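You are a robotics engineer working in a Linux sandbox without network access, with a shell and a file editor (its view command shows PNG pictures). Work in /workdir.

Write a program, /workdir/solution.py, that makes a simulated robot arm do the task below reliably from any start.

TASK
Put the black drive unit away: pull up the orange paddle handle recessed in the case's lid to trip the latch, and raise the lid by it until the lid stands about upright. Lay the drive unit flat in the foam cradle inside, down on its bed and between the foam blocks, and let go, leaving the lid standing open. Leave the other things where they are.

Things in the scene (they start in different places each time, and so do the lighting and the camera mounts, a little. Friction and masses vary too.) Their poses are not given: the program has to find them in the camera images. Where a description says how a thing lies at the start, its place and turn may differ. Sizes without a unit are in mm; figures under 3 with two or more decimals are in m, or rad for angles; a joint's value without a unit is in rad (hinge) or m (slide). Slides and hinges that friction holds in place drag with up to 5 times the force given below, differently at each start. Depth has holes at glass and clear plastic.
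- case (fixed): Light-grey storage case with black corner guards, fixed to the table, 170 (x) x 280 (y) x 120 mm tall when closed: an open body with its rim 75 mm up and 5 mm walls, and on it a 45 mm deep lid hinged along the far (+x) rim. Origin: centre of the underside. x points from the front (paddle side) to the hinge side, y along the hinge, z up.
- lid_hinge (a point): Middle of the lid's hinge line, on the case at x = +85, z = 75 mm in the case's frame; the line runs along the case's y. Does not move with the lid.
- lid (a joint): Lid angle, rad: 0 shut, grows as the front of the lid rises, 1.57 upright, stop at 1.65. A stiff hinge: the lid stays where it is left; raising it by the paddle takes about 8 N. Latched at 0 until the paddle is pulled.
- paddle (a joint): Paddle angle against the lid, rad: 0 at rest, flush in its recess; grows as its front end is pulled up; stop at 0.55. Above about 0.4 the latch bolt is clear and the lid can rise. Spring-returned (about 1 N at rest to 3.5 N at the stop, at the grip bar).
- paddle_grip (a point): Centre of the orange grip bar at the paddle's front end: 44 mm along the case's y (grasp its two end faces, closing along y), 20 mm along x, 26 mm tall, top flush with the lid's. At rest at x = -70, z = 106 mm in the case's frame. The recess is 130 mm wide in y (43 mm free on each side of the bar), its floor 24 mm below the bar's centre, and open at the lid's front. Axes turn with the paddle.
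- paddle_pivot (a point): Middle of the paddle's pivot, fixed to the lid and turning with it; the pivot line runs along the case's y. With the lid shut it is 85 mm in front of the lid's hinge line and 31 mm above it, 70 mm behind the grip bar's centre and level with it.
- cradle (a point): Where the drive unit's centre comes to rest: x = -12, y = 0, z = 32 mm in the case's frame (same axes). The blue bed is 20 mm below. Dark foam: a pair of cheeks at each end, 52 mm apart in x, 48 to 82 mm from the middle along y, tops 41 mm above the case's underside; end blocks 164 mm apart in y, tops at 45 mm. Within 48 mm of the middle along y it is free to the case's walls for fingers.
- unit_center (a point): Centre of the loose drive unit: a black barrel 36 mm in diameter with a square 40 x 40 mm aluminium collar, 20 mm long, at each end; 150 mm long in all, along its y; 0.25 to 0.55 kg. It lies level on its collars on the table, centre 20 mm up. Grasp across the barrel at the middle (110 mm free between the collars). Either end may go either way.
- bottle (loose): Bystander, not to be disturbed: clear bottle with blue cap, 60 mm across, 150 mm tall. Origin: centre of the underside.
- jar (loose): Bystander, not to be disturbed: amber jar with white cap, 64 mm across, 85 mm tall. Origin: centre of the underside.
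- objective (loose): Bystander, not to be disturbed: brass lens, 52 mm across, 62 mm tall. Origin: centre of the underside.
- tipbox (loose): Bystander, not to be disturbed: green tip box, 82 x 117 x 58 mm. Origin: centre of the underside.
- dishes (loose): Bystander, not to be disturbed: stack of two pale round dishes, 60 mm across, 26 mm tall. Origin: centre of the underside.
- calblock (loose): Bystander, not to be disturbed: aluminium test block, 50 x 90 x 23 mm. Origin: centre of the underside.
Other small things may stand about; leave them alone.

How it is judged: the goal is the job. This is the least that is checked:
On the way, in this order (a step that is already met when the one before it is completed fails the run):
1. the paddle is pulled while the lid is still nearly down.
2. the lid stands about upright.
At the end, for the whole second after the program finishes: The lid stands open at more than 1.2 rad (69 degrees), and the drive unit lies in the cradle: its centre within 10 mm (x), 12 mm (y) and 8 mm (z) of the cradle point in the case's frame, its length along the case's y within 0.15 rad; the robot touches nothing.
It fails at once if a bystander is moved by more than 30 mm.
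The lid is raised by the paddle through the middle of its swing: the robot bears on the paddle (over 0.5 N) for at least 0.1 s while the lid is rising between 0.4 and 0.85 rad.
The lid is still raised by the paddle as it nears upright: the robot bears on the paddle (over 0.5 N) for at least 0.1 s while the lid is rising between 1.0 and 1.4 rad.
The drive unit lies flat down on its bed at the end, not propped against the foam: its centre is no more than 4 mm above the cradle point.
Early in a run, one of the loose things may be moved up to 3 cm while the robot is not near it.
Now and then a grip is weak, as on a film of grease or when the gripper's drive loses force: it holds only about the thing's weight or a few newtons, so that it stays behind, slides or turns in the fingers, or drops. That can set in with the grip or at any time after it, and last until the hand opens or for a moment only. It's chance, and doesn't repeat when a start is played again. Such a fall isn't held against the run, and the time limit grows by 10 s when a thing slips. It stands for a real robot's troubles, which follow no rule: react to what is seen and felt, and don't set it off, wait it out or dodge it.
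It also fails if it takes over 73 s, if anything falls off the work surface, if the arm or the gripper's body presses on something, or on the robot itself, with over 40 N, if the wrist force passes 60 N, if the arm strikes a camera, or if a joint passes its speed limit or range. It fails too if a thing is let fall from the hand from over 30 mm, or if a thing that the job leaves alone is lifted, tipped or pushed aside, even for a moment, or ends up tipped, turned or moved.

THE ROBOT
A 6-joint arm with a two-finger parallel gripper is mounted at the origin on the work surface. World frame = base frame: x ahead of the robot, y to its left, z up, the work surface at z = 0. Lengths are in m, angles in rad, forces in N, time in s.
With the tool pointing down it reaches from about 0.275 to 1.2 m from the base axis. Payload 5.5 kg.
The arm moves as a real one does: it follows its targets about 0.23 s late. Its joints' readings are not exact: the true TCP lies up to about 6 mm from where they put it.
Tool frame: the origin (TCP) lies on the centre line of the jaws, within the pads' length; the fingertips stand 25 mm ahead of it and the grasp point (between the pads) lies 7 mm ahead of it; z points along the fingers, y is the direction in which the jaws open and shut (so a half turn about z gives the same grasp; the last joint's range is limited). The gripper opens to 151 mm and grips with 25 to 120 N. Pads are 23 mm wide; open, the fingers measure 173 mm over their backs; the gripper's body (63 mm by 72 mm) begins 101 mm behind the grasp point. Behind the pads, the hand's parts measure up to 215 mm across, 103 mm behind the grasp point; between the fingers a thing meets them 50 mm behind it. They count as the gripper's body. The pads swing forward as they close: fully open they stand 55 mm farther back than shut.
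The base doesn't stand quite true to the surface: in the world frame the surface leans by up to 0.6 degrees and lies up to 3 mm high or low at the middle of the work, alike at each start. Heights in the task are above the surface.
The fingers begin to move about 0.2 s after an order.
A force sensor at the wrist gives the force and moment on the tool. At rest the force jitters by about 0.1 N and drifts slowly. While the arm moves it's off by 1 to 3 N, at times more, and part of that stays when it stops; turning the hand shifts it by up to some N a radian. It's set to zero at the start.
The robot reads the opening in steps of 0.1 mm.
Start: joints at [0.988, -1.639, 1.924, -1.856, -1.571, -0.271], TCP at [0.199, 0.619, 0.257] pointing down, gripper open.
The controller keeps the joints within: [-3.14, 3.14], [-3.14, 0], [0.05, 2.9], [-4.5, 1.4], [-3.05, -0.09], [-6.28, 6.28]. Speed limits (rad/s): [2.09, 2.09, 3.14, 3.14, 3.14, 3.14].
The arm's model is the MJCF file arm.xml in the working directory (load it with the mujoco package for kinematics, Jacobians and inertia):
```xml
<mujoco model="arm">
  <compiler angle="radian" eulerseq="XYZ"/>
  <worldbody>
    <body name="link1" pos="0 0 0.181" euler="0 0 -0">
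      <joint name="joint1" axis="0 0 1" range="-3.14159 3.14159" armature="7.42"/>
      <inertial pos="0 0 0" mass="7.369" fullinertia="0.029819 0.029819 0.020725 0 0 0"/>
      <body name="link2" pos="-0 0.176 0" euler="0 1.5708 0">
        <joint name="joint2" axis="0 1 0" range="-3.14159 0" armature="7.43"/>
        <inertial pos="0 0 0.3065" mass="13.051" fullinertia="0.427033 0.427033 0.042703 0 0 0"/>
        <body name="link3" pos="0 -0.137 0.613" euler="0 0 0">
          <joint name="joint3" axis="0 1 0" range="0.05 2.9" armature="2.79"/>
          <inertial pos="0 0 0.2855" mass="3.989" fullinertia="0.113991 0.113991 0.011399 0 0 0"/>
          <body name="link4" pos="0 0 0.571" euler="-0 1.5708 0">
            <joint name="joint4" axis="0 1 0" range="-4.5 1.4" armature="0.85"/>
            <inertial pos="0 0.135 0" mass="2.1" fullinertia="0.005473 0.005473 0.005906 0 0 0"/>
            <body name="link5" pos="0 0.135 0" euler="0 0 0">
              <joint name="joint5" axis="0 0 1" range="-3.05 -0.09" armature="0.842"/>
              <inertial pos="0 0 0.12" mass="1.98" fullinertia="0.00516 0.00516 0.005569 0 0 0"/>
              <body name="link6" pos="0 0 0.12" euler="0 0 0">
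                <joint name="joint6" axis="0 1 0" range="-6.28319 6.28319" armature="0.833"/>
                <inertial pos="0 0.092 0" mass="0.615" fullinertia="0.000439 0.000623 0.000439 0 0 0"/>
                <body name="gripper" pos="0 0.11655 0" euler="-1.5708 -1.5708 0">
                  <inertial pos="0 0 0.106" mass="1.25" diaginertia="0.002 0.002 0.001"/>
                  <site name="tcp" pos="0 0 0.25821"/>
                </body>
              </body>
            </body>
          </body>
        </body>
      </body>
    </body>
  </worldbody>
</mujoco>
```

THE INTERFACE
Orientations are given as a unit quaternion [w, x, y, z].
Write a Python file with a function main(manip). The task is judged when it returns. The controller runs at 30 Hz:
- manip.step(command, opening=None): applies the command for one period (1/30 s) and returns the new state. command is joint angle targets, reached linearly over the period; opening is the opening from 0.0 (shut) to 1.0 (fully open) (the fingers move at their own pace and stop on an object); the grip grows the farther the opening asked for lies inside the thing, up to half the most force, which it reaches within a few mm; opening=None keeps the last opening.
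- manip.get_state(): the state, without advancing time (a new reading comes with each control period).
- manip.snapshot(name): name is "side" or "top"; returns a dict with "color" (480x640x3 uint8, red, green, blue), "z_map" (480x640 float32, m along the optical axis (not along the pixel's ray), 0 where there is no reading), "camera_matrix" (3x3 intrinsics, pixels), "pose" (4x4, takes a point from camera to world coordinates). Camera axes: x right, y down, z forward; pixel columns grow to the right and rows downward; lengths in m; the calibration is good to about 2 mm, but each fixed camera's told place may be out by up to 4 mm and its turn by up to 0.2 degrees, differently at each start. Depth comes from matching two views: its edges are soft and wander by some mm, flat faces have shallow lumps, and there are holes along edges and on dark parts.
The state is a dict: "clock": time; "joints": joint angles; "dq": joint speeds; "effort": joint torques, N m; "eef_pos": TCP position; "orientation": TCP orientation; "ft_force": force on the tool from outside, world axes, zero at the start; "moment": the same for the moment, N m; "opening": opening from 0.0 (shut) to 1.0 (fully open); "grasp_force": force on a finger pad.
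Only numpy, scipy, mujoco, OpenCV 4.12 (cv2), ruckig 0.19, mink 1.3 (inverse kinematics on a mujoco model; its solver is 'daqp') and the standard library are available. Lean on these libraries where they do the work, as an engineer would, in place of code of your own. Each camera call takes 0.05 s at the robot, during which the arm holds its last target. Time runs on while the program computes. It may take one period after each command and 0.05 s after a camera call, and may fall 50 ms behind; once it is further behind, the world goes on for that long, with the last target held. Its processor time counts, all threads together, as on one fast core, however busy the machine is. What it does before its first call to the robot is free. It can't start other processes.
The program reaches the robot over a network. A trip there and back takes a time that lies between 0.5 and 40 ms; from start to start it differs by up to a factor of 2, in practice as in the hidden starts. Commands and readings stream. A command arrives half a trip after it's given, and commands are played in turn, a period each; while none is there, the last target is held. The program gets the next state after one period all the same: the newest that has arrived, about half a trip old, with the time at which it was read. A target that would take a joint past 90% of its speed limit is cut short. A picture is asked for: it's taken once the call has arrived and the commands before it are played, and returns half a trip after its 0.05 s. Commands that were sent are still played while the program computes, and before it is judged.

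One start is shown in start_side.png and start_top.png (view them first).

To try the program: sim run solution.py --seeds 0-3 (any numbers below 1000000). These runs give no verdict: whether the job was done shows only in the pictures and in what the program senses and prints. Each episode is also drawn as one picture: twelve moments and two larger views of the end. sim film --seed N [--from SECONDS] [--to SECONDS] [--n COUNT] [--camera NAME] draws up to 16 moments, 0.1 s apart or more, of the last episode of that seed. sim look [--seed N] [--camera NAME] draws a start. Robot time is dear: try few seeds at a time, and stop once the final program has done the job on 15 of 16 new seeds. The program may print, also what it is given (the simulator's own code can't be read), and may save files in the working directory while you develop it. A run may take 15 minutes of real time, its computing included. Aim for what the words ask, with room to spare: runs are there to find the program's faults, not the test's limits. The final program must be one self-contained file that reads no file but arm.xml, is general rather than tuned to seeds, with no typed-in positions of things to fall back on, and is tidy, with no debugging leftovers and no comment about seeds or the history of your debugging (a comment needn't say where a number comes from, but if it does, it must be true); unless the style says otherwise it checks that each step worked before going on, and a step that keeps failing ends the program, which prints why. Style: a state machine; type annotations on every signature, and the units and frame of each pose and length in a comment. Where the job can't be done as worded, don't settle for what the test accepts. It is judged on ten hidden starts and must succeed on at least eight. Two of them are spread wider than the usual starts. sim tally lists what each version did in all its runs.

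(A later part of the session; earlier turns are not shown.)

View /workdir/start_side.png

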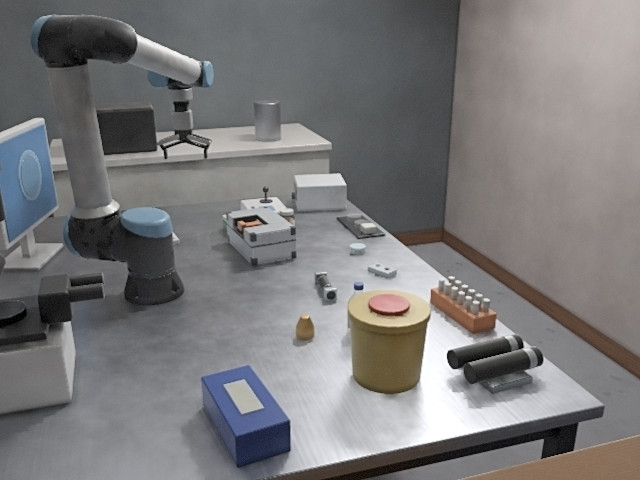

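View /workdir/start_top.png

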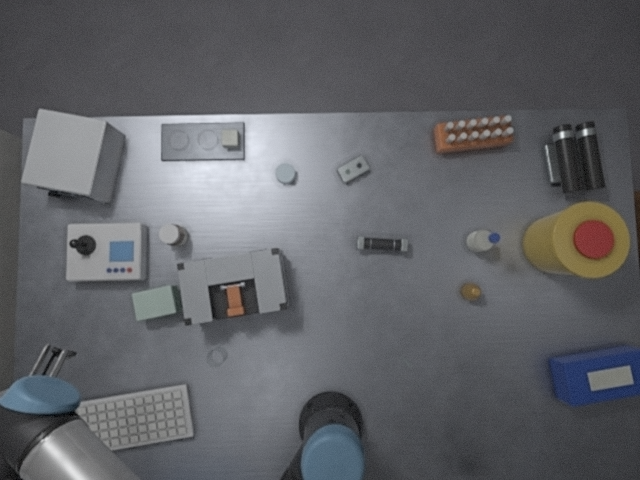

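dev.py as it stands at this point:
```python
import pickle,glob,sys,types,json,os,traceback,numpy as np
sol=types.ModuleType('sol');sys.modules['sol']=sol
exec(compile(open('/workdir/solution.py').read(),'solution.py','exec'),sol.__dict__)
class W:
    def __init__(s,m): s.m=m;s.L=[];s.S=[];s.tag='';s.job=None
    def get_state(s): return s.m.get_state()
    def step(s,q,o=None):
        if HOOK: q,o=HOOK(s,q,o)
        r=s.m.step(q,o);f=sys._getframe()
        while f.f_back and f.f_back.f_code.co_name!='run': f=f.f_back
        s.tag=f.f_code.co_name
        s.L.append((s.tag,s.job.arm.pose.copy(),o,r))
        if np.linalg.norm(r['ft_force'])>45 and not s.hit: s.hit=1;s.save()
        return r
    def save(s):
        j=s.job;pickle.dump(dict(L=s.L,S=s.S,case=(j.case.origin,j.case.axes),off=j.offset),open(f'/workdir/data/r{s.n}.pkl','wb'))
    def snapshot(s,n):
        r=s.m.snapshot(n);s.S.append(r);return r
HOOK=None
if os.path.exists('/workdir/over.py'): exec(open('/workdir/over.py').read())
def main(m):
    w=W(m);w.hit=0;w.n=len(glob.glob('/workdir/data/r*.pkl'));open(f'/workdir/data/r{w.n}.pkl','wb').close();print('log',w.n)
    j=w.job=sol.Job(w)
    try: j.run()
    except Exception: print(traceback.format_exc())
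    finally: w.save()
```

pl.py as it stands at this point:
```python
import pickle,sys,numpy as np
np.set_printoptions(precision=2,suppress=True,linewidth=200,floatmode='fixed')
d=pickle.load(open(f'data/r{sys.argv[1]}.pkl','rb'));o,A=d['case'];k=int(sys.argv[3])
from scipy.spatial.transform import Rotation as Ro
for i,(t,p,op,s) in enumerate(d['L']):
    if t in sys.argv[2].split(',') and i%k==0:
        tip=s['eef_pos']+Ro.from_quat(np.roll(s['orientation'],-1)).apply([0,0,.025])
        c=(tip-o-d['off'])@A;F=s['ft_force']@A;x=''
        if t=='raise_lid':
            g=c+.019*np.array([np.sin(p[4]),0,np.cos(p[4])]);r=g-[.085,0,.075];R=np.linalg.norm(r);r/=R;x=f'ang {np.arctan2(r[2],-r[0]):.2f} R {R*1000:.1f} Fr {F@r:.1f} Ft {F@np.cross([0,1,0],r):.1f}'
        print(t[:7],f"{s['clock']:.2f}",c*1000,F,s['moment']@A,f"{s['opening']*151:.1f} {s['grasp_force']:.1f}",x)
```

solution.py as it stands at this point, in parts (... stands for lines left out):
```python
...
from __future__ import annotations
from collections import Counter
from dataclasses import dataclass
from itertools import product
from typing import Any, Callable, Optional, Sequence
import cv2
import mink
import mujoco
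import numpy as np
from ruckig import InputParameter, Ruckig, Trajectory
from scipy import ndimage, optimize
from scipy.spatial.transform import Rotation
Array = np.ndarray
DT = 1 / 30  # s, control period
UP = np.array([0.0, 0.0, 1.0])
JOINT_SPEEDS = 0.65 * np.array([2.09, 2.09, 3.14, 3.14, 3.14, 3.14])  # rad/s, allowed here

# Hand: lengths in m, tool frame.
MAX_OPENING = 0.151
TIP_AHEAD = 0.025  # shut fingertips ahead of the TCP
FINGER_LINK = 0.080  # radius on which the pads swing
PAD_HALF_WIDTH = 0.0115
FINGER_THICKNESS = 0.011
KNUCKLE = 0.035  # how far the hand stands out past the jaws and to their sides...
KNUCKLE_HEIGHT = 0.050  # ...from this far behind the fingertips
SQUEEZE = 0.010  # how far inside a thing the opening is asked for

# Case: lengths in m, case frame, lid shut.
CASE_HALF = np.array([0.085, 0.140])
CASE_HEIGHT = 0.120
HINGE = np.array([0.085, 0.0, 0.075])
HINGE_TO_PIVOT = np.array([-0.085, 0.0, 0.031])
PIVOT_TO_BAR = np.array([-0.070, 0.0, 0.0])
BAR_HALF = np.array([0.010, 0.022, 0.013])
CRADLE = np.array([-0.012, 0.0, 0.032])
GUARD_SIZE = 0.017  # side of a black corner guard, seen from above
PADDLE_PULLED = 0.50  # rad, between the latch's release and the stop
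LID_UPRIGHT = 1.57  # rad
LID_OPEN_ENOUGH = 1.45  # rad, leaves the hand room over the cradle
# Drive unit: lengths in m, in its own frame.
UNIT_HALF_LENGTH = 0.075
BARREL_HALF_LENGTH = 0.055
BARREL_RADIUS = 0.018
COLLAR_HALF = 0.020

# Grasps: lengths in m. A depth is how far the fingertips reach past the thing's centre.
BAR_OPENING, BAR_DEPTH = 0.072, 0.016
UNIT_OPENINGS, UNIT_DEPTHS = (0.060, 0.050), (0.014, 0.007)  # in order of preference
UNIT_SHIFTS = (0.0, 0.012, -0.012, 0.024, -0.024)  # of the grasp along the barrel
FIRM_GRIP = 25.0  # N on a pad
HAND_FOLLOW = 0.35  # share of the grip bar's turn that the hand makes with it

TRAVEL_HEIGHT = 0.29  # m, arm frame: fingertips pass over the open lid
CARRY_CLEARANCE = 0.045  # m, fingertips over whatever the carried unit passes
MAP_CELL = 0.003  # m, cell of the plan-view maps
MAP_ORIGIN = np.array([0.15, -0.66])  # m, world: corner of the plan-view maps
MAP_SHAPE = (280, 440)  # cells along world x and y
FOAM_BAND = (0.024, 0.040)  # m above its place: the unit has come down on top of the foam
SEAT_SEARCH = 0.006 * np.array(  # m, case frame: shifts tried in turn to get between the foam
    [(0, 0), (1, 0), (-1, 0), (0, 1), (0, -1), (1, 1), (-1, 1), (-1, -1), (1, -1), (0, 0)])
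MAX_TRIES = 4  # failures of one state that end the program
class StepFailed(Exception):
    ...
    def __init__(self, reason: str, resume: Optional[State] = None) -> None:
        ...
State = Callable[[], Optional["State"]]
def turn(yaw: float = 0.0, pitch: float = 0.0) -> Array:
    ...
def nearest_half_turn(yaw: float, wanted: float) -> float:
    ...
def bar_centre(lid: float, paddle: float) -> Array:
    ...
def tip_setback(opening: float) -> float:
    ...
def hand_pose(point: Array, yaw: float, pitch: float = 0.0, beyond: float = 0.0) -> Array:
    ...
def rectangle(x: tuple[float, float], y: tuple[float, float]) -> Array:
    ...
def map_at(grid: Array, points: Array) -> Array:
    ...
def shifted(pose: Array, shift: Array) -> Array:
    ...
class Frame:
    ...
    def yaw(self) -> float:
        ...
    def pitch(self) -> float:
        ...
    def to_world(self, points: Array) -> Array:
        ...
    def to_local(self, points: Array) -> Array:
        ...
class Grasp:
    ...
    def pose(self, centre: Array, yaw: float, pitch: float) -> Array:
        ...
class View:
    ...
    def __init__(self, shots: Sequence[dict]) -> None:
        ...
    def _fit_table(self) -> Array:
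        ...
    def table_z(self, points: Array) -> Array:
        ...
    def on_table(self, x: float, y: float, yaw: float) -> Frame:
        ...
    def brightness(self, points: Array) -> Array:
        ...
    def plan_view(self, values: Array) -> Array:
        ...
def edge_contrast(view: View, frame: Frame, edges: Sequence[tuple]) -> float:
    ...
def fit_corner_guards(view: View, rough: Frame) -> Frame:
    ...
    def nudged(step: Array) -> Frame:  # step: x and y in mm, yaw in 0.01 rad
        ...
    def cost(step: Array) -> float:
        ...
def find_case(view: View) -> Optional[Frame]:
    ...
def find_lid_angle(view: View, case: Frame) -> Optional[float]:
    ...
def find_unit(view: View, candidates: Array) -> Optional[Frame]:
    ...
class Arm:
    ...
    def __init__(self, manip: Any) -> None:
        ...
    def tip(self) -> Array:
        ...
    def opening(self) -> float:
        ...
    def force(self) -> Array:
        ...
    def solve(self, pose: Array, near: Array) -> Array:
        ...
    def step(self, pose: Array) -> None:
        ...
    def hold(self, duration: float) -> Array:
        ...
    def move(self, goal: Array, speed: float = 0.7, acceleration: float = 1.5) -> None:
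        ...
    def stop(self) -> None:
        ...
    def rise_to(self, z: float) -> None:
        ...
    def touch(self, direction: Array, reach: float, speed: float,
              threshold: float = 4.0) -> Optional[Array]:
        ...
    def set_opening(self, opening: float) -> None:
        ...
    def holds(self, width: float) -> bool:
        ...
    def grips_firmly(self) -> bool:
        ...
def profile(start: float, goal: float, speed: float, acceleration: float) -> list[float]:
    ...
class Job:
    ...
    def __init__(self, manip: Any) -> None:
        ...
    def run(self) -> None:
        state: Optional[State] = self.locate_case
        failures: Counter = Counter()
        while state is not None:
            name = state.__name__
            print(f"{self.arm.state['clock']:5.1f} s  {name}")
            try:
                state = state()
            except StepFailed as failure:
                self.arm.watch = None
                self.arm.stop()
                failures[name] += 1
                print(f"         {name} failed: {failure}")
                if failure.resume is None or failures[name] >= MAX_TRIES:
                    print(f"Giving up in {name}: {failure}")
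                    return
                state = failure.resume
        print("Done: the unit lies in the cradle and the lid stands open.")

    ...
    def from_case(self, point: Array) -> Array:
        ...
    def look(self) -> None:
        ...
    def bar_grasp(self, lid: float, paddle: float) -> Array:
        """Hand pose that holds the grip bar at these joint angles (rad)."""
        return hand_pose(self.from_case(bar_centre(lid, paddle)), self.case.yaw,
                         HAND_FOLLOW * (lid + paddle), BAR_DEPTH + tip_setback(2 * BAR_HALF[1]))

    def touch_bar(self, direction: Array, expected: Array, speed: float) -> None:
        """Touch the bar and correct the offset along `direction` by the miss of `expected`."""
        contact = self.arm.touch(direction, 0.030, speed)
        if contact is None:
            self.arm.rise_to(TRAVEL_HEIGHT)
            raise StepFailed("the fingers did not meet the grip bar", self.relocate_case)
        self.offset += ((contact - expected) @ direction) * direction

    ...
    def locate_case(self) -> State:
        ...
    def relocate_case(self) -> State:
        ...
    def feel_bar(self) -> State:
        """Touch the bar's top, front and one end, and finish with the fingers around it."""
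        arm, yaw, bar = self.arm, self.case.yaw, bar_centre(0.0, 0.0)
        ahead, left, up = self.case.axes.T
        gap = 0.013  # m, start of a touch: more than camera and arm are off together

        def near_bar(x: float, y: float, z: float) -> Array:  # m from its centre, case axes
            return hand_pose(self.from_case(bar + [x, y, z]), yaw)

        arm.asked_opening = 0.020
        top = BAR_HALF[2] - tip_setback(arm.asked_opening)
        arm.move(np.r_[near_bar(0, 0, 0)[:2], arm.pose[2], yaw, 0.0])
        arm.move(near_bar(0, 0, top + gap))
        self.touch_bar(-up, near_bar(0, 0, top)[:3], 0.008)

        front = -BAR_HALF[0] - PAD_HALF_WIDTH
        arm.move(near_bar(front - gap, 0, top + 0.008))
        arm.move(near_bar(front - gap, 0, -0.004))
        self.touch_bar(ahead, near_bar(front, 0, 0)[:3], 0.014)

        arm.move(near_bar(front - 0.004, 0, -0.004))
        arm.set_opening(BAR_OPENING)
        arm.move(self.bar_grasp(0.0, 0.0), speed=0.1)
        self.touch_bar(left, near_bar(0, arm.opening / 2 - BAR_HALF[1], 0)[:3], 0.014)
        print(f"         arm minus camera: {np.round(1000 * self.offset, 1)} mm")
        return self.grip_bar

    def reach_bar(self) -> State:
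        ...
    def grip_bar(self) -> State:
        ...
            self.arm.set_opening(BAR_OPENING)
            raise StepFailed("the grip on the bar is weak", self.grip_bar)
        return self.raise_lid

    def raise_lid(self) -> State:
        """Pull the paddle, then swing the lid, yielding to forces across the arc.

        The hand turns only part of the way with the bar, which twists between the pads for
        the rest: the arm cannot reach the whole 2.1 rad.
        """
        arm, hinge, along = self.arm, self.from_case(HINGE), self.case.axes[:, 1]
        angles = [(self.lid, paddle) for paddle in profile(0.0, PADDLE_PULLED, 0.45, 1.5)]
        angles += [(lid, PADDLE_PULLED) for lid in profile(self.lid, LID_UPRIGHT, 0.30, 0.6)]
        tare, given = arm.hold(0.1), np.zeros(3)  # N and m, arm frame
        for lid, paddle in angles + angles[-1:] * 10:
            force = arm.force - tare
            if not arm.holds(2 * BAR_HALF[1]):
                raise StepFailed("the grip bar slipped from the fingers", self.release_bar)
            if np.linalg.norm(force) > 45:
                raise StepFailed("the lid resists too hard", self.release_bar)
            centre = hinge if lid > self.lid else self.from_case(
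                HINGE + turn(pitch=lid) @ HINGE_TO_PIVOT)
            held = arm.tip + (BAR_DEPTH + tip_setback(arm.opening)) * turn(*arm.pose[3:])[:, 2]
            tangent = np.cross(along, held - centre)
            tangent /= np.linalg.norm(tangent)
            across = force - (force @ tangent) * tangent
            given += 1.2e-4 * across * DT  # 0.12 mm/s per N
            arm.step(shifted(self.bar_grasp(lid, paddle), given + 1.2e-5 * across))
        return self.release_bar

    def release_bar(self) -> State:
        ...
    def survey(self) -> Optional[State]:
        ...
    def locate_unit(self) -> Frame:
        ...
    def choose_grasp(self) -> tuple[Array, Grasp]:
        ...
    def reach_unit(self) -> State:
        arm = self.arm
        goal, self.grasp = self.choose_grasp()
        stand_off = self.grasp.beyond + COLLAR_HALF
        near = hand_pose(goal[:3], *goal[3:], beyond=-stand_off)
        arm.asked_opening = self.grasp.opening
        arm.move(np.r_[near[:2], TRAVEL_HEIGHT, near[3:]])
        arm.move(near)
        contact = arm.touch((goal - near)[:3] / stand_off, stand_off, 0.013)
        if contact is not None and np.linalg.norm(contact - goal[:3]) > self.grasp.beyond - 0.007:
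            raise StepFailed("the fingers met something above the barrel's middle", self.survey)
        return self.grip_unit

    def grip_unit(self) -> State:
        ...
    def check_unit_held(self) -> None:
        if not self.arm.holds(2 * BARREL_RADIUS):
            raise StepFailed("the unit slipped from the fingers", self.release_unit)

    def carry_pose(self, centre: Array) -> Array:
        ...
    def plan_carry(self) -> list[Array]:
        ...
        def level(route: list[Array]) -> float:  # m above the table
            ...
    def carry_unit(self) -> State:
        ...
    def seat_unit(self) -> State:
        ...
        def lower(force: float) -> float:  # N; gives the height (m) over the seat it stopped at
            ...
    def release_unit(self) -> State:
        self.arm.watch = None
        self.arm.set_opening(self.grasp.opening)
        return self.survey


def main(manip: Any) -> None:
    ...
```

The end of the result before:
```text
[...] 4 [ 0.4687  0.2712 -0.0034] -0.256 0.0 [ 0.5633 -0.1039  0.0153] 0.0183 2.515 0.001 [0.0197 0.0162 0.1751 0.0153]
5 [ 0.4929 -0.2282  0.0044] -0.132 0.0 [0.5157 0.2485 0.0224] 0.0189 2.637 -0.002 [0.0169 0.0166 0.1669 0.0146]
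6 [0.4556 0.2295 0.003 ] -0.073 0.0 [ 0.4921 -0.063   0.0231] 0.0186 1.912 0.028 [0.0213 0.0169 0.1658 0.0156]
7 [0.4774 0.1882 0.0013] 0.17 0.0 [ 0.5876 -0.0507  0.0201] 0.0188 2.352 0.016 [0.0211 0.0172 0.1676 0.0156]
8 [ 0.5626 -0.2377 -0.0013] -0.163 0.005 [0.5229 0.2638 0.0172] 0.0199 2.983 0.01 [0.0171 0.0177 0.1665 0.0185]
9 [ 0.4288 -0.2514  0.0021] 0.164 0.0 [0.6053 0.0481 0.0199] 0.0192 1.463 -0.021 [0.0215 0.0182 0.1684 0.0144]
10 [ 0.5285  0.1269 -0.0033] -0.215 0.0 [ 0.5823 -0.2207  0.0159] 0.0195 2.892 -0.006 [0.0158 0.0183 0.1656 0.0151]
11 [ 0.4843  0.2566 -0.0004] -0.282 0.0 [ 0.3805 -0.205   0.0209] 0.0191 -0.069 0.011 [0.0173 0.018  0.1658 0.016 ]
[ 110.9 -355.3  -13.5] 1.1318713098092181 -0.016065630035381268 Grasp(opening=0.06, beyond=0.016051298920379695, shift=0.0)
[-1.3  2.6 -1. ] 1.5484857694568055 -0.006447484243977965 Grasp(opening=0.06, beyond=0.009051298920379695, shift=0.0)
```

```bash
cd /workdir; python - <<'E'
s=open('solution.py').read()
s=s.replace("KNUCKLE_HEIGHT = 0.050","KNUCKLE_HEIGHT = 0.060")
s=s.replace('''                self.arm.watch = None
                self.arm.stop()
''','')
s=s.replace('''        if not self.arm.holds(2 * BARREL_RADIUS):
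            raise StepFailed("the unit slipped''','''        if not self.arm.holds(2 * BARREL_RADIUS):
            self.arm.watch = None
            self.arm.stop()
            raise StepFailed("the unit slipped''')
s=s.replace('''        if contact is not None and np.linalg.norm(contact - goal[:3]) > self.grasp.beyond - 0.007:
            raise''','''        if contact is not None:
            self.grasp.beyond -= float(np.linalg.norm((arm.pose - goal)[:3]))
        if self.grasp.beyond < 0.005:
            raise''')
open('solution.py','w').write(s)
E
sim run dev.py --seeds 1-5
```

```text
seed 1: ran (46.32 s, 0.38 s of it while the program computed)
  peaks (forces smoothed over 0.04 s; joint_speed as a share of its limit): {'wrist_N': 21.89, 'joint_speed': 0.64}
  printed:
    log 3
      0.0 s  locate_case
      0.0 s  feel_bar
             arm minus camera: [-0.8 -7.5 -4.1] mm
     10.7 s  grip_bar
     11.7 s  raise_lid
     19.5 s  release_bar
     20.5 s  survey
             lid at 1.68 rad
             unit [141.1 337.6 -13.1] mm and 1.25 rad from its place
     23.1 s  reach_unit
     30.4 s  grip_unit
     32.0 s  carry_unit
     36.0 s  seat_unit
             borne 1.1 mm over its place
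     40.7 s  release_unit
     41.2 s  survey
             lid at 1.67 rad
             unit [-1.8 -2.1 -0.8] mm and 0.04 rad from its place
    Done: the unit lies in the cradle and the lid stands open.
seed 2: ran (44.23 s, 0.38 s of it while the program computed)
  peaks (forces smoothed over 0.04 s; joint_speed as a share of its limit): {'wrist_N': 23.21, 'joint_speed': 0.64}
  printed:
    log 4
      0.0 s  locate_case
      0.0 s  feel_bar
             arm minus camera: [-7.  -2.2 -3.2] mm
      9.8 s  grip_bar
     10.8 s  raise_lid
     18.7 s  release_bar
     19.8 s  survey
             lid at 1.64 rad
             unit [ 208.8 -261.8  -13.2] mm and 1.28 rad from its place
     22.0 s  reach_unit
     28.7 s  grip_unit
     30.4 s  carry_unit
     34.5 s  seat_unit
             borne 0.0 mm over its place
     39.3 s  release_unit
     39.8 s  survey
             lid at 1.64 rad
             unit [-1.6 -0.4 -0.8] mm and 0.01 rad from its place
    Done: the unit lies in the cradle and the lid stands open.
seed 3: ran (46.41 s, 0.36 s of it while the program computed)
  peaks (forces smoothed over 0.04 s; joint_speed as a share of its limit): {'wrist_N': 20.21, 'joint_speed': 0.64}
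  printed:
    log 2
      0.0 s  locate_case
      0.0 s  feel_bar
             arm minus camera: [-4.1  1.8 -6.8] mm
     11.6 s  grip_bar
     12.6 s  raise_lid
     20.4 s  release_bar
     21.4 s  survey
             lid at 1.68 rad
             unit [ 50.9 352.1 -12.9] mm and 0.70 rad from its place
     24.0 s  reach_unit
     31.0 s  grip_unit
     32.7 s  carry_unit
     35.9 s  seat_unit
             borne -0.9 mm over its place
     40.8 s  release_unit
     41.3 s  survey
             lid at 1.67 rad
             unit [-2.5 -0.8 -0.7] mm and 0.04 rad from its place
    Done: the unit lies in the cradle and the lid stands open.
seed 4: ran (44.85 s, 0.38 s of it while the program computed)
  peaks (forces smoothed over 0.04 s; joint_speed as a share of its limit): {'wrist_N': 26.46, 'joint_speed': 0.64}
  printed:
    log 1
      0.0 s  locate_case
      0.0 s  feel_bar
             arm minus camera: [-0.  -1.8 -1.5] mm
     10.0 s  grip_bar
     11.0 s  raise_lid
     18.9 s  release_bar
     19.9 s  survey
             lid at 1.64 rad
             unit [ 217.9 -343.1  -12.3] mm and 1.20 rad from its place
     22.0 s  reach_unit
     29.4 s  grip_unit
     31.1 s  carry_unit
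     35.3 s  seat_unit
             borne 0.4 mm over its place
     40.0 s  release_unit
     40.5 s  survey
             lid at 1.64 rad
             unit [-0.5  1.8 -1. ] mm and 0.02 rad from its place
    Done: the unit lies in the cradle and the lid stands open.
seed 5: ran (60.68 s, 0.52 s of it while the program computed)
  peaks (forces smoothed over 0.04 s; joint_speed as a share of its limit): {'wrist_N': 25.45, 'joint_speed': 0.65}
  printed:
    log 5
      0.0 s  locate_case
      0.0 s  feel_bar
             arm minus camera: [-1.8 -2.2 -8.2] mm
     12.0 s  grip_bar
     13.1 s  raise_lid
     20.9 s  release_bar
     22.0 s  survey
             lid at 1.67 rad
             unit [-55.2 483.6 -12.9] mm and 1.18 rad from its place
     24.7 s  reach_unit
     31.7 s  grip_unit
             grip_unit failed: the unit does not hang firmly in the hand
     34.0 s  release_unit
     34.6 s  survey
             lid at 1.67 rad
             unit [-55.9 482.  -12.8] mm and 1.18 rad from its place
     37.9 s  reach_unit
     44.8 s  grip_unit
     46.5 s  carry_unit
     50.2 s  seat_unit
             borne 0.2 mm over its place
     55.0 s  release_unit
     55.5 s  survey
             lid at 1.67 rad
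             unit [-1.3 -0.5 -1.7] mm and 0.02 rad from its place
    Done: the unit lies in the cradle and the lid stands open.
seed 1 drawn, picture: /workdir/pics/film_20_1.png
seed 2 drawn, picture: /workdir/pics/film_20_2.png
seed 3 drawn, picture: /workdir/pics/film_20_3.png
seed 4 drawn, picture: /workdir/pics/film_20_4.png
seed 5 drawn, picture: /workdir/pics/film_20_5.png
5 run
```

```bash
cd /workdir; python pl.py 5 grip_unit 3; for n in 1 2 3 4 5; do echo; python pl.py $n raise_lid 14 | awk '{print $2,$(NF-9),$(NF-8),$(NF-6),$(NF-4),$(NF-2),$NF}' | tr '\n' '|'; done; sim tally
```

View /workdir/pics/film_20_5.png

```text
grip_un 31.75 [-67.19 483.62   3.57] [ 0.03 -0.66 -0.05] [-0.03  0.02  0.01] 60.0 0.0 
grip_un 31.85 [-67.18 483.63   3.27] [-0.05 -0.62  0.19] [-0.03  0.02 -0.01] 60.0 0.0 
grip_un 31.95 [-67.18 483.63   3.12] [ 0.05 -0.63 -0.03] [-0.03  0.01 -0.00] 60.0 0.0 
grip_un 32.05 [-67.17 483.63   3.06] [-0.03 -0.64  0.12] [-0.04  0.01  0.00] 60.0 0.0 
grip_un 32.15 [-67.17 483.64   3.04] [-0.03 -0.62  0.05] [-0.05  0.01 -0.01] 57.4 0.0 
grip_un 32.25 [-67.17 483.63   3.02] [ 0.04 -0.56  0.07] [-0.03  0.01 -0.01] 41.7 0.0 
grip_un 32.35 [-66.43 483.88   3.63] [-0.56 -0.59  8.71] [-0.13  0.20 -0.02] 33.0 61.2 
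grip_un 32.45 [-66.44 483.89   3.62] [-0.71 -0.43  9.21] [-0.07  0.29 -0.01] 33.0 61.3 
grip_un 32.55 [-66.73 483.77   3.44] [ 0.37 -0.49  1.95] [ 0.00 -0.25 -0.01] 34.8 26.0 
grip_un 32.65 [-67.33 483.58   4.26] [ 0.13 -0.35 -1.96] [ 0.06 -0.04 -0.01] 35.0 16.8 
grip_un 32.75 [-67.38 483.57   7.49] [ 0.33 -0.54 -2.46] [0.02 0.01 0.00] 35.0 15.5 
grip_un 32.85 [-67.36 483.55  12.14] [ 0.25 -0.56 -2.26] [-0.13  0.05 -0.00] 35.0 13.9 
grip_un 32.95 [-67.28 483.57  16.89] [-0.12 -0.67 -0.95] [-0.16  0.09 -0.01] 35.0 12.4 
grip_un 33.05 [-67.10 483.60  20.12] [-0.44 -1.46  2.94] [-0.40  0.18 -0.01] 34.3 16.1 
grip_un 33.15 [-66.85 483.64  21.94] [-0.43 -2.05  6.06] [-0.60  0.26  0.00] 33.5 16.4 
grip_un 33.25 [-66.72 483.65  22.82] [-0.48 -2.02  7.78] [-0.69  0.29  0.00] 33.0 16.3 
grip_un 33.35 [-66.63 483.66  23.24] [-0.68 -2.21  8.15] [-0.71  0.30  0.01] 32.7 16.4 
grip_un 33.45 [-66.62 483.66  23.42] [-0.79 -2.35  8.51] [-0.75  0.33 -0.00] 32.7 16.4 
grip_un 33.55 [-66.61 483.66  23.51] [-0.77 -2.50  8.57] [-0.76  0.32  0.01] 32.6 16.4 
grip_un 33.65 [-66.61 483.67  23.54] [-0.74 -2.44  8.58] [-0.77  0.34 -0.01] 32.6 16.4 
grip_un 33.75 [-66.61 483.66  23.56] [-0.78 -2.47  8.67] [-0.77  0.34 -0.00] 32.6 16.4 
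grip_un 33.85 [-66.61 483.66  23.56] [-0.65 -2.43  8.60] [-0.78  0.33 -0.00] 32.6 16.4 
grip_un 33.95 [-66.56 483.68  23.50] [-1.66 -2.38 12.06] [-0.75  0.73 -0.00] 32.6 17.1 
grip_un 34.05 [-66.35 483.73  23.10] [-1.39 -3.10 14.15] [-1.03  0.55 -0.00] 32.6 20.0 
grip_un 44.86 [-67.84 482.04   3.74] [ 0.13 -0.54  0.11] [-0.03  0.01 -0.00] 60.0 0.0 
grip_un 44.96 [-67.83 482.05   3.43] [-0.16 -0.46 -0.03] [-0.04  0.02  0.01] 60.0 0.0 
grip_un 45.06 [-67.84 482.05   3.29] [-0.09 -0.58  0.05] [-0.03  0.02  0.00] 60.0 0.0 
grip_un 45.16 [-67.83 482.05   3.23] [-0.08 -0.45  0.13] [-0.03  0.02 -0.01] 60.0 0.0 
grip_un 45.26 [-67.82 482.05   3.20] [-0.09 -0.53  0.02] [-0.02  0.01 -0.01] 57.4 0.0 
grip_un 45.36 [-67.82 482.05   3.19] [-0.11 -0.44  0.03] [-0.02  0.01 -0.02] 41.7 0.0 
grip_un 45.46 [-67.09 482.30   3.79] [-0.57 -0.40  8.65] [-0.14  0.21 -0.04] 33.0 61.2 
grip_un 45.56 [-67.10 482.30   3.79] [-0.74 -0.27  9.22] [-0.07  0.31 -0.01] 33.0 61.3 
grip_un 45.66 [-67.11 482.28   3.83] [1.40 0.10 4.13] [ 0.18 -0.49 -0.02] 33.0 60.7 
grip_un 45.76 [-68.01 481.99   4.43] [-0.26 -1.05 -3.69] [-0.05  0.08 -0.00] 33.0 61.1 
grip_un 45.86 [-68.24 481.92   7.51] [ 0.30  0.02 -2.81] [-0.00  0.03 -0.00] 33.0 61.1 
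grip_un 45.96 [-68.19 481.93  12.17] [-0.40 -0.12 -3.09] [-0.03  0.04 -0.01] 33.0 61.1 
grip_un 46.06 [-68.10 481.97  16.92] [-0.44 -0.28 -2.83] [-0.03  0.03 -0.03] 33.0 61.1 
grip_un 46.16 [-68.06 481.97  20.03] [ 0.11 -0.47 -2.82] [-0.02  0.02 -0.01] 33.0 61.1 
grip_un 46.26 [-68.12 481.96  21.60] [-0.05 -1.00 -2.88] [-0.05  0.04 -0.01] 33.0 61.1 
grip_un 46.36 [-68.15 481.94  22.34] [ 0.08 -0.67 -3.15] [-0.04  0.02  0.01] 33.0 61.1 
grip_un 46.46 [-68.18 481.93  22.67] [ 0.20 -0.53 -3.29] [-0.03  0.02 -0.01] 33.0 61.1 

11.46 42.4 60.9 0.20 157.8 1.3 1.5|11.93 42.2 63.8 0.26 158.7 -10.9 -15.1|12.39 42.2 63.8 0.35 159.2 -4.6 -16.7|12.86 42.2 64.0 0.40 159.6 4.2 -15.7|13.32 42.2 64.0 0.45 159.1 6.2 -15.5|13.79 42.2 64.2 0.58 158.8 9.5 -14.4|14.26 42.2 63.8 0.72 157.9 -4.9 -14.8|14.72 42.2 63.6 0.86 157.1 -2.4 -14.4|15.19 42.2 63.9 1.01 156.8 4.2 -13.0|15.66 42.2 63.8 1.15 156.7 5.1 -12.7|16.12 42.2 63.7 1.30 156.7 4.2 -12.6|16.59 42.2 63.6 1.44 156.7 3.2 -11.1|17.06 42.2 63.5 1.58 156.8 2.9 -10.8|17.52 42.2 63.4 1.73 156.9 1.6 -10.8|17.99 42.2 63.3 1.87 157.1 0.2 -9.4|18.46 42.2 64.5 1.98 158.6 12.4 -15.6|
12.86 42.4 61.6 0.20 157.9 5.0 4.0|13.32 42.2 63.5 0.24 158.4 -10.4 -14.0|13.79 42.2 63.6 0.33 159.1 -6.1 -15.4|14.26 42.2 63.6 0.40 159.5 2.3 -16.4|14.72 42.2 63.6 0.43 159.2 3.4 -16.4|15.19 42.2 63.3 0.54 158.6 3.4 -15.1|15.66 42.2 63.2 0.68 158.4 5.0 -14.6|16.12 42.2 63.4 0.82 158.3 7.2 -15.3|16.59 42.2 63.2 0.97 157.8 -4.5 -14.7|17.06 42.2 63.3 1.11 157.3 -3.5 -13.4|17.52 42.2 63.1 1.25 156.8 -4.1 -13.6|17.99 42.2 63.4 1.40 156.8 -0.2 -11.9|18.46 42.2 63.3 1.54 156.9 0.3 -11.5|18.93 42.2 63.2 1.68 157.0 0.4 -10.6|19.39 42.2 63.1 1.83 157.3 -0.7 -10.7|19.86 42.2 64.3 1.96 158.5 11.5 -14.0|20.32 42.2 64.1 2.00 159.0 6.8 -14.6|
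11.92 42.4 61.7 0.20 157.9 4.6 4.4|12.38 42.2 63.5 0.23 158.2 -10.3 -15.0|12.85 42.2 63.7 0.32 159.1 -7.0 -16.8|13.32 42.2 63.8 0.39 159.5 2.2 -15.7|13.78 42.2 63.8 0.42 159.3 4.1 -16.6|14.25 42.2 63.9 0.53 159.0 7.9 -14.9|14.72 42.2 63.7 0.67 158.4 -2.4 -15.7|15.18 42.2 63.5 0.81 157.9 -2.0 -15.3|15.65 42.2 63.3 0.96 157.4 -2.9 -15.2|16.12 42.2 63.2 1.10 156.9 -2.8 -14.7|16.58 42.2 63.3 1.24 156.8 0.7 -13.9|17.05 42.2 63.2 1.39 156.8 0.9 -13.0|17.52 42.2 63.2 1.53 156.9 0.5 -12.0|17.98 42.2 63.0 1.67 157.0 -0.2 -11.5|18.45 42.2 62.9 1.82 157.2 -0.7 -11.7|18.92 42.2 64.0 1.95 158.4 10.8 -15.4|19.38 42.2 63.9 2.00 158.9 7.0 -14.1|
11.02 42.5 60.8 0.20 158.0 6.8 7.0|11.48 42.4 62.8 0.22 158.0 -9.5 -10.1|11.95 42.2 63.6 0.30 159.0 -9.1 -13.9|12.42 42.2 63.7 0.38 159.3 -1.1 -15.3|12.88 42.2 63.8 0.41 159.4 4.3 -15.7|13.35 42.2 63.3 0.50 158.4 1.7 -16.4|13.82 42.2 63.1 0.64 157.9 3.1 -15.2|14.28 42.2 62.9 0.78 157.5 4.6 -15.1|14.75 42.2 62.8 0.92 157.3 7.0 -14.3|15.22 42.2 63.1 1.06 157.4 11.3 -14.2|15.68 42.2 63.4 1.21 157.8 10.3 -12.1|16.15 42.2 62.8 1.35 157.4 -5.0 -12.6|16.62 42.2 63.4 1.50 156.6 -6.8 -12.4|17.08 42.2 63.9 1.64 156.7 -0.7 -11.9|17.55 42.2 63.9 1.78 156.8 0.5 -10.0|18.02 42.2 64.9 1.92 157.6 11.6 -14.6|18.48 42.2 65.0 2.00 158.5 9.5 -13.1|
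13.35 42.4 61.5 0.20 157.9 4.9 5.2|13.82 42.2 63.4 0.24 158.3 -11.5 -13.5|14.28 42.2 63.5 0.32 159.1 -7.7 -14.9|14.75 42.2 63.6 0.40 159.4 1.7 -15.1|15.22 42.2 63.4 0.42 159.0 1.2 -15.8|15.68 42.2 63.2 0.54 158.3 0.9 -15.1|16.15 42.2 63.1 0.68 157.9 2.7 -14.2|16.62 42.2 62.9 0.82 157.7 3.6 -14.1|17.08 42.2 62.9 0.96 157.6 6.4 -13.1|17.55 42.2 63.4 1.11 158.0 13.8 -12.8|18.02 42.2 63.3 1.25 158.1 3.2 -11.0|18.48 42.2 63.3 1.39 157.4 -10.2 -10.7|18.95 42.2 63.6 1.53 157.1 -4.0 -10.7|19.42 42.2 63.9 1.68 157.2 0.3 -9.9|19.88 42.2 63.9 1.82 157.4 -0.1 -9.6|20.35 42.2 65.1 1.95 158.5 12.7 -12.7|20.82 42.2 64.9 2.00 159.0 7.8 -12.6|version 1, cap.py: 12 runs, on seeds 0-11; peak wrist force 0 N, highest fall 0 mm, largest shift of a thing to be left alone 0 mm
version 2, e1.py: 1 runs, on seeds 0; peak wrist force 35 N, highest fall 0 mm, largest shift of a thing to be left alone 0 mm
version 3, dev.py: 1 runs, on seeds 0; peak wrist force 62 N, highest fall 0 mm, largest shift of a thing to be left alone 0 mm
version 4, dev.py: 6 runs, on seeds 0-5; peak wrist force 26 N, highest fall 0 mm, largest shift of a thing to be left alone 0 mm
The program as it stands hasn't run.
```

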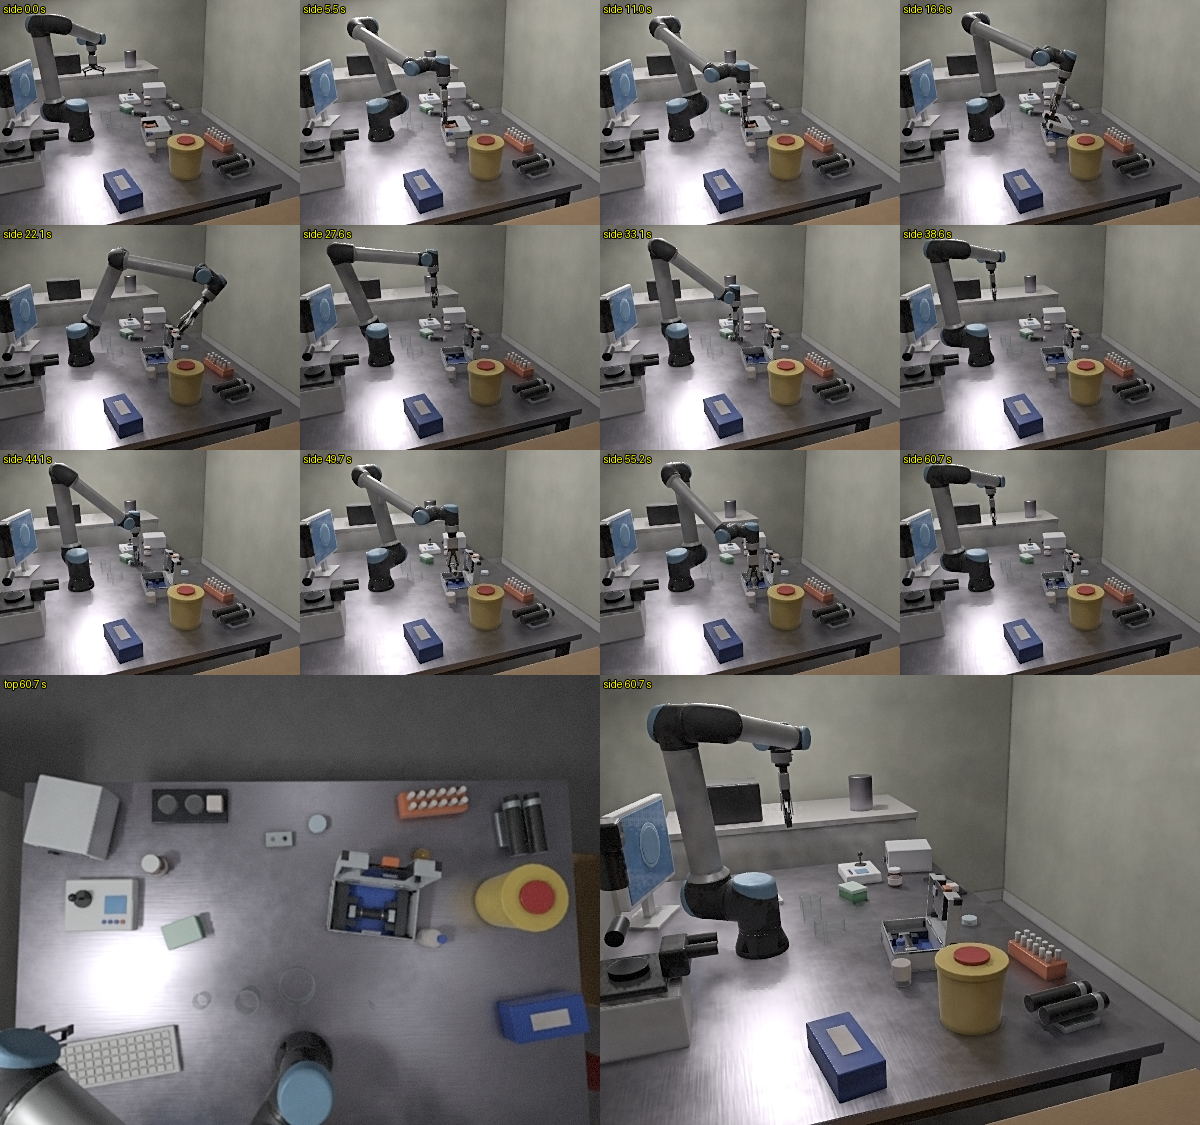

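```bash
cd /workdir; python - <<'E'
s=open('solution.py').read()
s=s.replace("HAND_FOLLOW = 0.35  # share of the grip bar's turn that the hand makes with it","MAX_PITCH = 0.72  # rad, as far as the hand turns with the grip bar")
s=s.replace("HAND_FOLLOW * (lid + paddle), BAR_DEPTH","min(lid + paddle, MAX_PITCH), BAR_DEPTH")
s=s.replace('''        The hand turns only part of the way with the bar, which twists between the pads for
        the rest: the arm cannot reach the whole 2.1 rad.''','''        The hand turns with the bar until the latch is tripped and the lid is ajar. Turning
        all the way is out of the arm's reach, so for the rest the bar twists between the pads.''')
s=s.replace("PAD_HALF_WIDTH = 0.0115","FINGER_HALF_WIDTH = 0.013").replace("PAD_HALF_WIDTH","FINGER_HALF_WIDTH")
s=s.replace("FINGER_HALF_WIDTH + 0.003","FINGER_HALF_WIDTH + 0.002")
s=s.replace("BAR_OPENING, BAR_DEPTH = 0.072","BAR_OPENING, BAR_DEPTH = 0.076")
s=s.replace("gap = 0.013  # m, start of a touch: more than camera and arm are off together","gap = 0.015  # m, start of a touch: allows for the camera's and the arm's errors")
s=s.replace("self.arm.touch(direction, 0.030, speed)","self.arm.touch(direction, 0.032, speed)")
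s=s.replace("near_bar(0, 0, top + gap))","near_bar(0, 0, top + 0.012))")
s=s.replace("PADDLE_PULLED, 0.45, 1.5","PADDLE_PULLED, 0.40, 1.0")
open('solution.py','w').write(s)
E
cat > over.py <<'E'
MODE=json.load(open('/workdir/mode.json'))
st={}
def HOOK(w,q,o):
    t=w.job.arm.state['clock'];st.setdefault(w.tag,t)
    for tag,after,dur,op in MODE.get('open',[]):
        if tag in st and after<t-st[tag]<after+dur: o=op/151
    if 'bias' in MODE and w.tag=='grip_unit' and 'b' not in st:
        st['b']=1;w.job.offset=w.job.offset+w.job.case.axes@np.array(MODE['bias'])
    return q,o
E
r(){ echo "$2" > mode.json; sim run dev.py --seeds $1-$1 | grep -v -E "^1 run|printed"; }
r 6 '{"open":[["raise_lid",3.5,0.8,52]],"bias":[0.009,0,0]}'; r 7 '{"open":[["carry_unit",2.4,0.5,44]]}'
for n in 6 7; do python pl.py $n raise_lid 8 | awk '{print $2,$(NF-9),$(NF-8),$(NF-6),$(NF-4),$(NF-2),$NF}' | tr '\n' '|'; echo; done
```

```text
seed 6: ran (57.65 s, 0.38 s of it while the program computed)
  peaks (forces smoothed over 0.04 s; joint_speed as a share of its limit): {'wrist_N': 42.46, 'joint_speed': 0.64}
    log 6
      0.0 s  locate_case
      0.0 s  feel_bar
             arm minus camera: [ 1.7  1.1 -7.5] mm
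     11.4 s  grip_bar
     12.5 s  raise_lid
             raise_lid failed: the grip bar slipped from the fingers
     16.4 s  release_bar
     17.3 s  survey
             lid at 0.43 rad
     19.2 s  reach_bar
     22.3 s  grip_bar
     23.2 s  raise_lid
     29.9 s  release_bar
     31.0 s  survey
             lid at 1.68 rad
             unit [  93.1 -289.6  -13.2] mm and 0.44 rad from its place
     33.1 s  reach_unit
     40.1 s  grip_unit
     41.8 s  carry_unit
     45.5 s  seat_unit
             borne 0.4 mm over its place
     52.7 s  release_unit
     53.2 s  survey
             lid at 1.68 rad
             unit [ 3.6  1.8 -1.3] mm and 0.01 rad from its place
    Done: the unit lies in the cradle and the lid stands open.
seed 6 drawn, picture: /workdir/pics/film_21_6.png
seed 7: ran (74.58 s, 0.69 s of it while the program computed)
  peaks (forces smoothed over 0.04 s; joint_speed as a share of its limit): {'wrist_N': 50.81, 'joint_speed': 0.65}
    log 7
      0.0 s  locate_case
      0.0 s  feel_bar
             arm minus camera: [-1.1  1.7 -3. ] mm
     11.6 s  grip_bar
     12.7 s  raise_lid
     20.8 s  release_bar
     21.9 s  survey
             lid at 1.65 rad
             unit [-121.1  478.3  -12.7] mm and 1.55 rad from its place
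     24.6 s  reach_unit
     31.8 s  grip_unit
             grip_unit failed: the unit does not hang firmly in the hand
     34.1 s  release_unit
     34.6 s  survey
             lid at 1.65 rad
             unit [-121.2  479.2  -12.3] mm and 1.56 rad from its place
     38.0 s  reach_unit
     45.1 s  grip_unit
     46.8 s  carry_unit
             carry_unit failed: the unit slipped from the fingers
     49.7 s  release_unit
     50.2 s  survey
             lid at 1.64 rad
             unit [-11.8  31.2  17. ] mm and 0.25 rad from its place
     53.4 s  reach_unit
     60.6 s  grip_unit
     62.3 s  carry_unit
     64.3 s  seat_unit
             borne 1.5 mm over its place
     69.0 s  release_unit
     69.5 s  survey
             lid at 1.65 rad
             unit [-1.   2.   0.4] mm and 0.04 rad from its place
    Done: the unit lies in the cradle and the lid stands open.
seed 7 drawn, picture: /workdir/pics/film_22_7.png
12.53 42.5 60.9 0.19 166.8 7.1 7.5|12.79 42.5 60.9 0.19 166.6 6.9 7.3|13.06 42.4 60.8 0.20 165.9 2.2 1.6|13.32 42.4 60.9 0.23 166.1 5.6 2.7|13.59 42.4 61.0 0.27 166.7 7.4 3.6|13.86 42.4 60.9 0.31 167.0 7.0 3.9|14.12 42.4 60.9 0.35 167.5 8.0 3.3|14.39 42.4 60.9 0.38 168.2 8.1 2.6|14.66 42.4 61.1 0.39 168.1 5.9 0.9|14.93 42.4 62.9 0.41 167.2 -5.9 -13.8|15.19 42.2 63.1 0.47 166.4 -3.8 -15.1|15.46 42.2 63.1 0.54 166.3 2.6 -14.7|15.72 42.2 63.4 0.61 166.9 8.1 -15.2|15.99 42.2 63.5 0.69 166.5 7.8 -14.7|16.26 42.2 63.4 0.77 166.0 8.3 -14.7|23.43 42.5 62.2 0.60 165.4 3.9 2.6|23.70 42.5 61.9 0.60 164.8 2.6 0.9|23.97 42.5 61.9 0.62 164.4 2.6 0.7|24.23 42.5 62.0 0.66 164.9 6.0 0.7|24.50 42.5 61.8 0.70 166.6 5.9 -1.2|24.77 42.4 63.2 0.74 167.1 -3.0 -15.6|25.03 42.4 63.2 0.78 166.7 -1.6 -14.6|25.30 42.4 63.3 0.79 166.4 0.8 -14.1|25.57 42.4 63.3 0.81 166.1 -0.4 -14.5|25.83 42.4 63.3 0.85 165.3 -4.4 -14.8|26.10 42.4 63.3 0.92 164.4 -3.9 -14.9|26.37 42.4 63.3 1.00 163.3 -6.6 -15.3|26.63 42.4 63.4 1.08 162.2 -6.4 -14.1|26.90 42.4 63.4 1.16 161.1 -7.6 -14.0|27.17 42.2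 63.4 1.24 159.9 -7.7 -12.8|27.43 42.2 63.4 1.32 158.8 -8.9 -13.3|27.70 42.2 63.4 1.40 157.7 -7.7 -13.2|27.97 42.2 63.4 1.48 156.7 -4.5 -11.9|28.23 42.2 63.3 1.56 155.8 -3.8 -12.0|28.50 42.2 63.2 1.64 154.9 -2.5 -11.5|28.77 42.2 63.1 1.73 154.1 -2.7 -11.0|29.03 42.2 63.1 1.81 153.3 -2.6 -11.1|29.30 42.2 64.4 1.89 153.5 10.8 -14.0|29.57 42.2 64.3 1.93 153.4 8.7 -12.4|29.83 42.2 64.1 1.94 153.4 6.7 -12.8|
12.78 42.4 61.6 0.20 158.0 5.4 5.1|13.05 42.4 61.4 0.20 157.7 5.0 4.0|13.32 42.4 60.9 0.21 157.1 2.0 0.8|13.58 42.4 61.1 0.25 157.6 4.7 1.6|13.85 42.4 61.1 0.29 158.3 5.8 1.5|14.12 42.4 61.0 0.34 158.6 6.1 1.5|14.38 42.4 61.0 0.38 159.2 5.4 1.1|14.65 42.4 61.0 0.41 160.0 6.1 0.9|14.92 42.4 61.5 0.42 159.6 2.1 -1.8|15.18 42.4 63.1 0.45 158.7 -7.9 -15.0|15.45 42.4 63.1 0.51 158.3 -2.1 -14.9|15.72 42.4 63.1 0.59 158.9 1.3 -14.3|15.98 42.2 63.3 0.67 159.3 4.2 -15.2|16.25 42.2 63.2 0.75 159.3 3.2 -15.5|16.52 42.2 63.1 0.83 159.2 4.4 -13.7|16.78 42.2 63.1 0.91 159.1 4.3 -13.9|17.05 42.2 63.1 0.99 159.0 3.9 -13.9|17.32 42.2 63.1 1.08 158.4 -4.3 -13.2|17.58 42.2 63.1 1.16 158.1 -4.3 -13.3|17.85 42.2 63.1 1.24 157.7 -6.2 -13.3|18.12 42.2 63.1 1.32 157.2 -6.2 -12.7|18.38 42.2 63.1 1.40 156.9 -6.8 -12.3|18.65 42.2 63.1 1.48 156.5 -7.6 -11.2|18.92 42.2 63.1 1.57 156.2 -5.2 -12.2|19.18 42.2 63.1 1.65 156.1 -4.6 -9.9|19.45 42.2 63.1 1.73 156.0 -3.2 -10.5|19.72 42.2 63.1 1.81 156.0 -2.2 -9.8|19.98 42.2 63.6 1.89 156.1 3.9 -12.9|20.25 42.2 64.2 1.96 157.1 9.3 -12.7|20.52 42.2 64.2 1.99 157.3 7.4 -11.9|
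```

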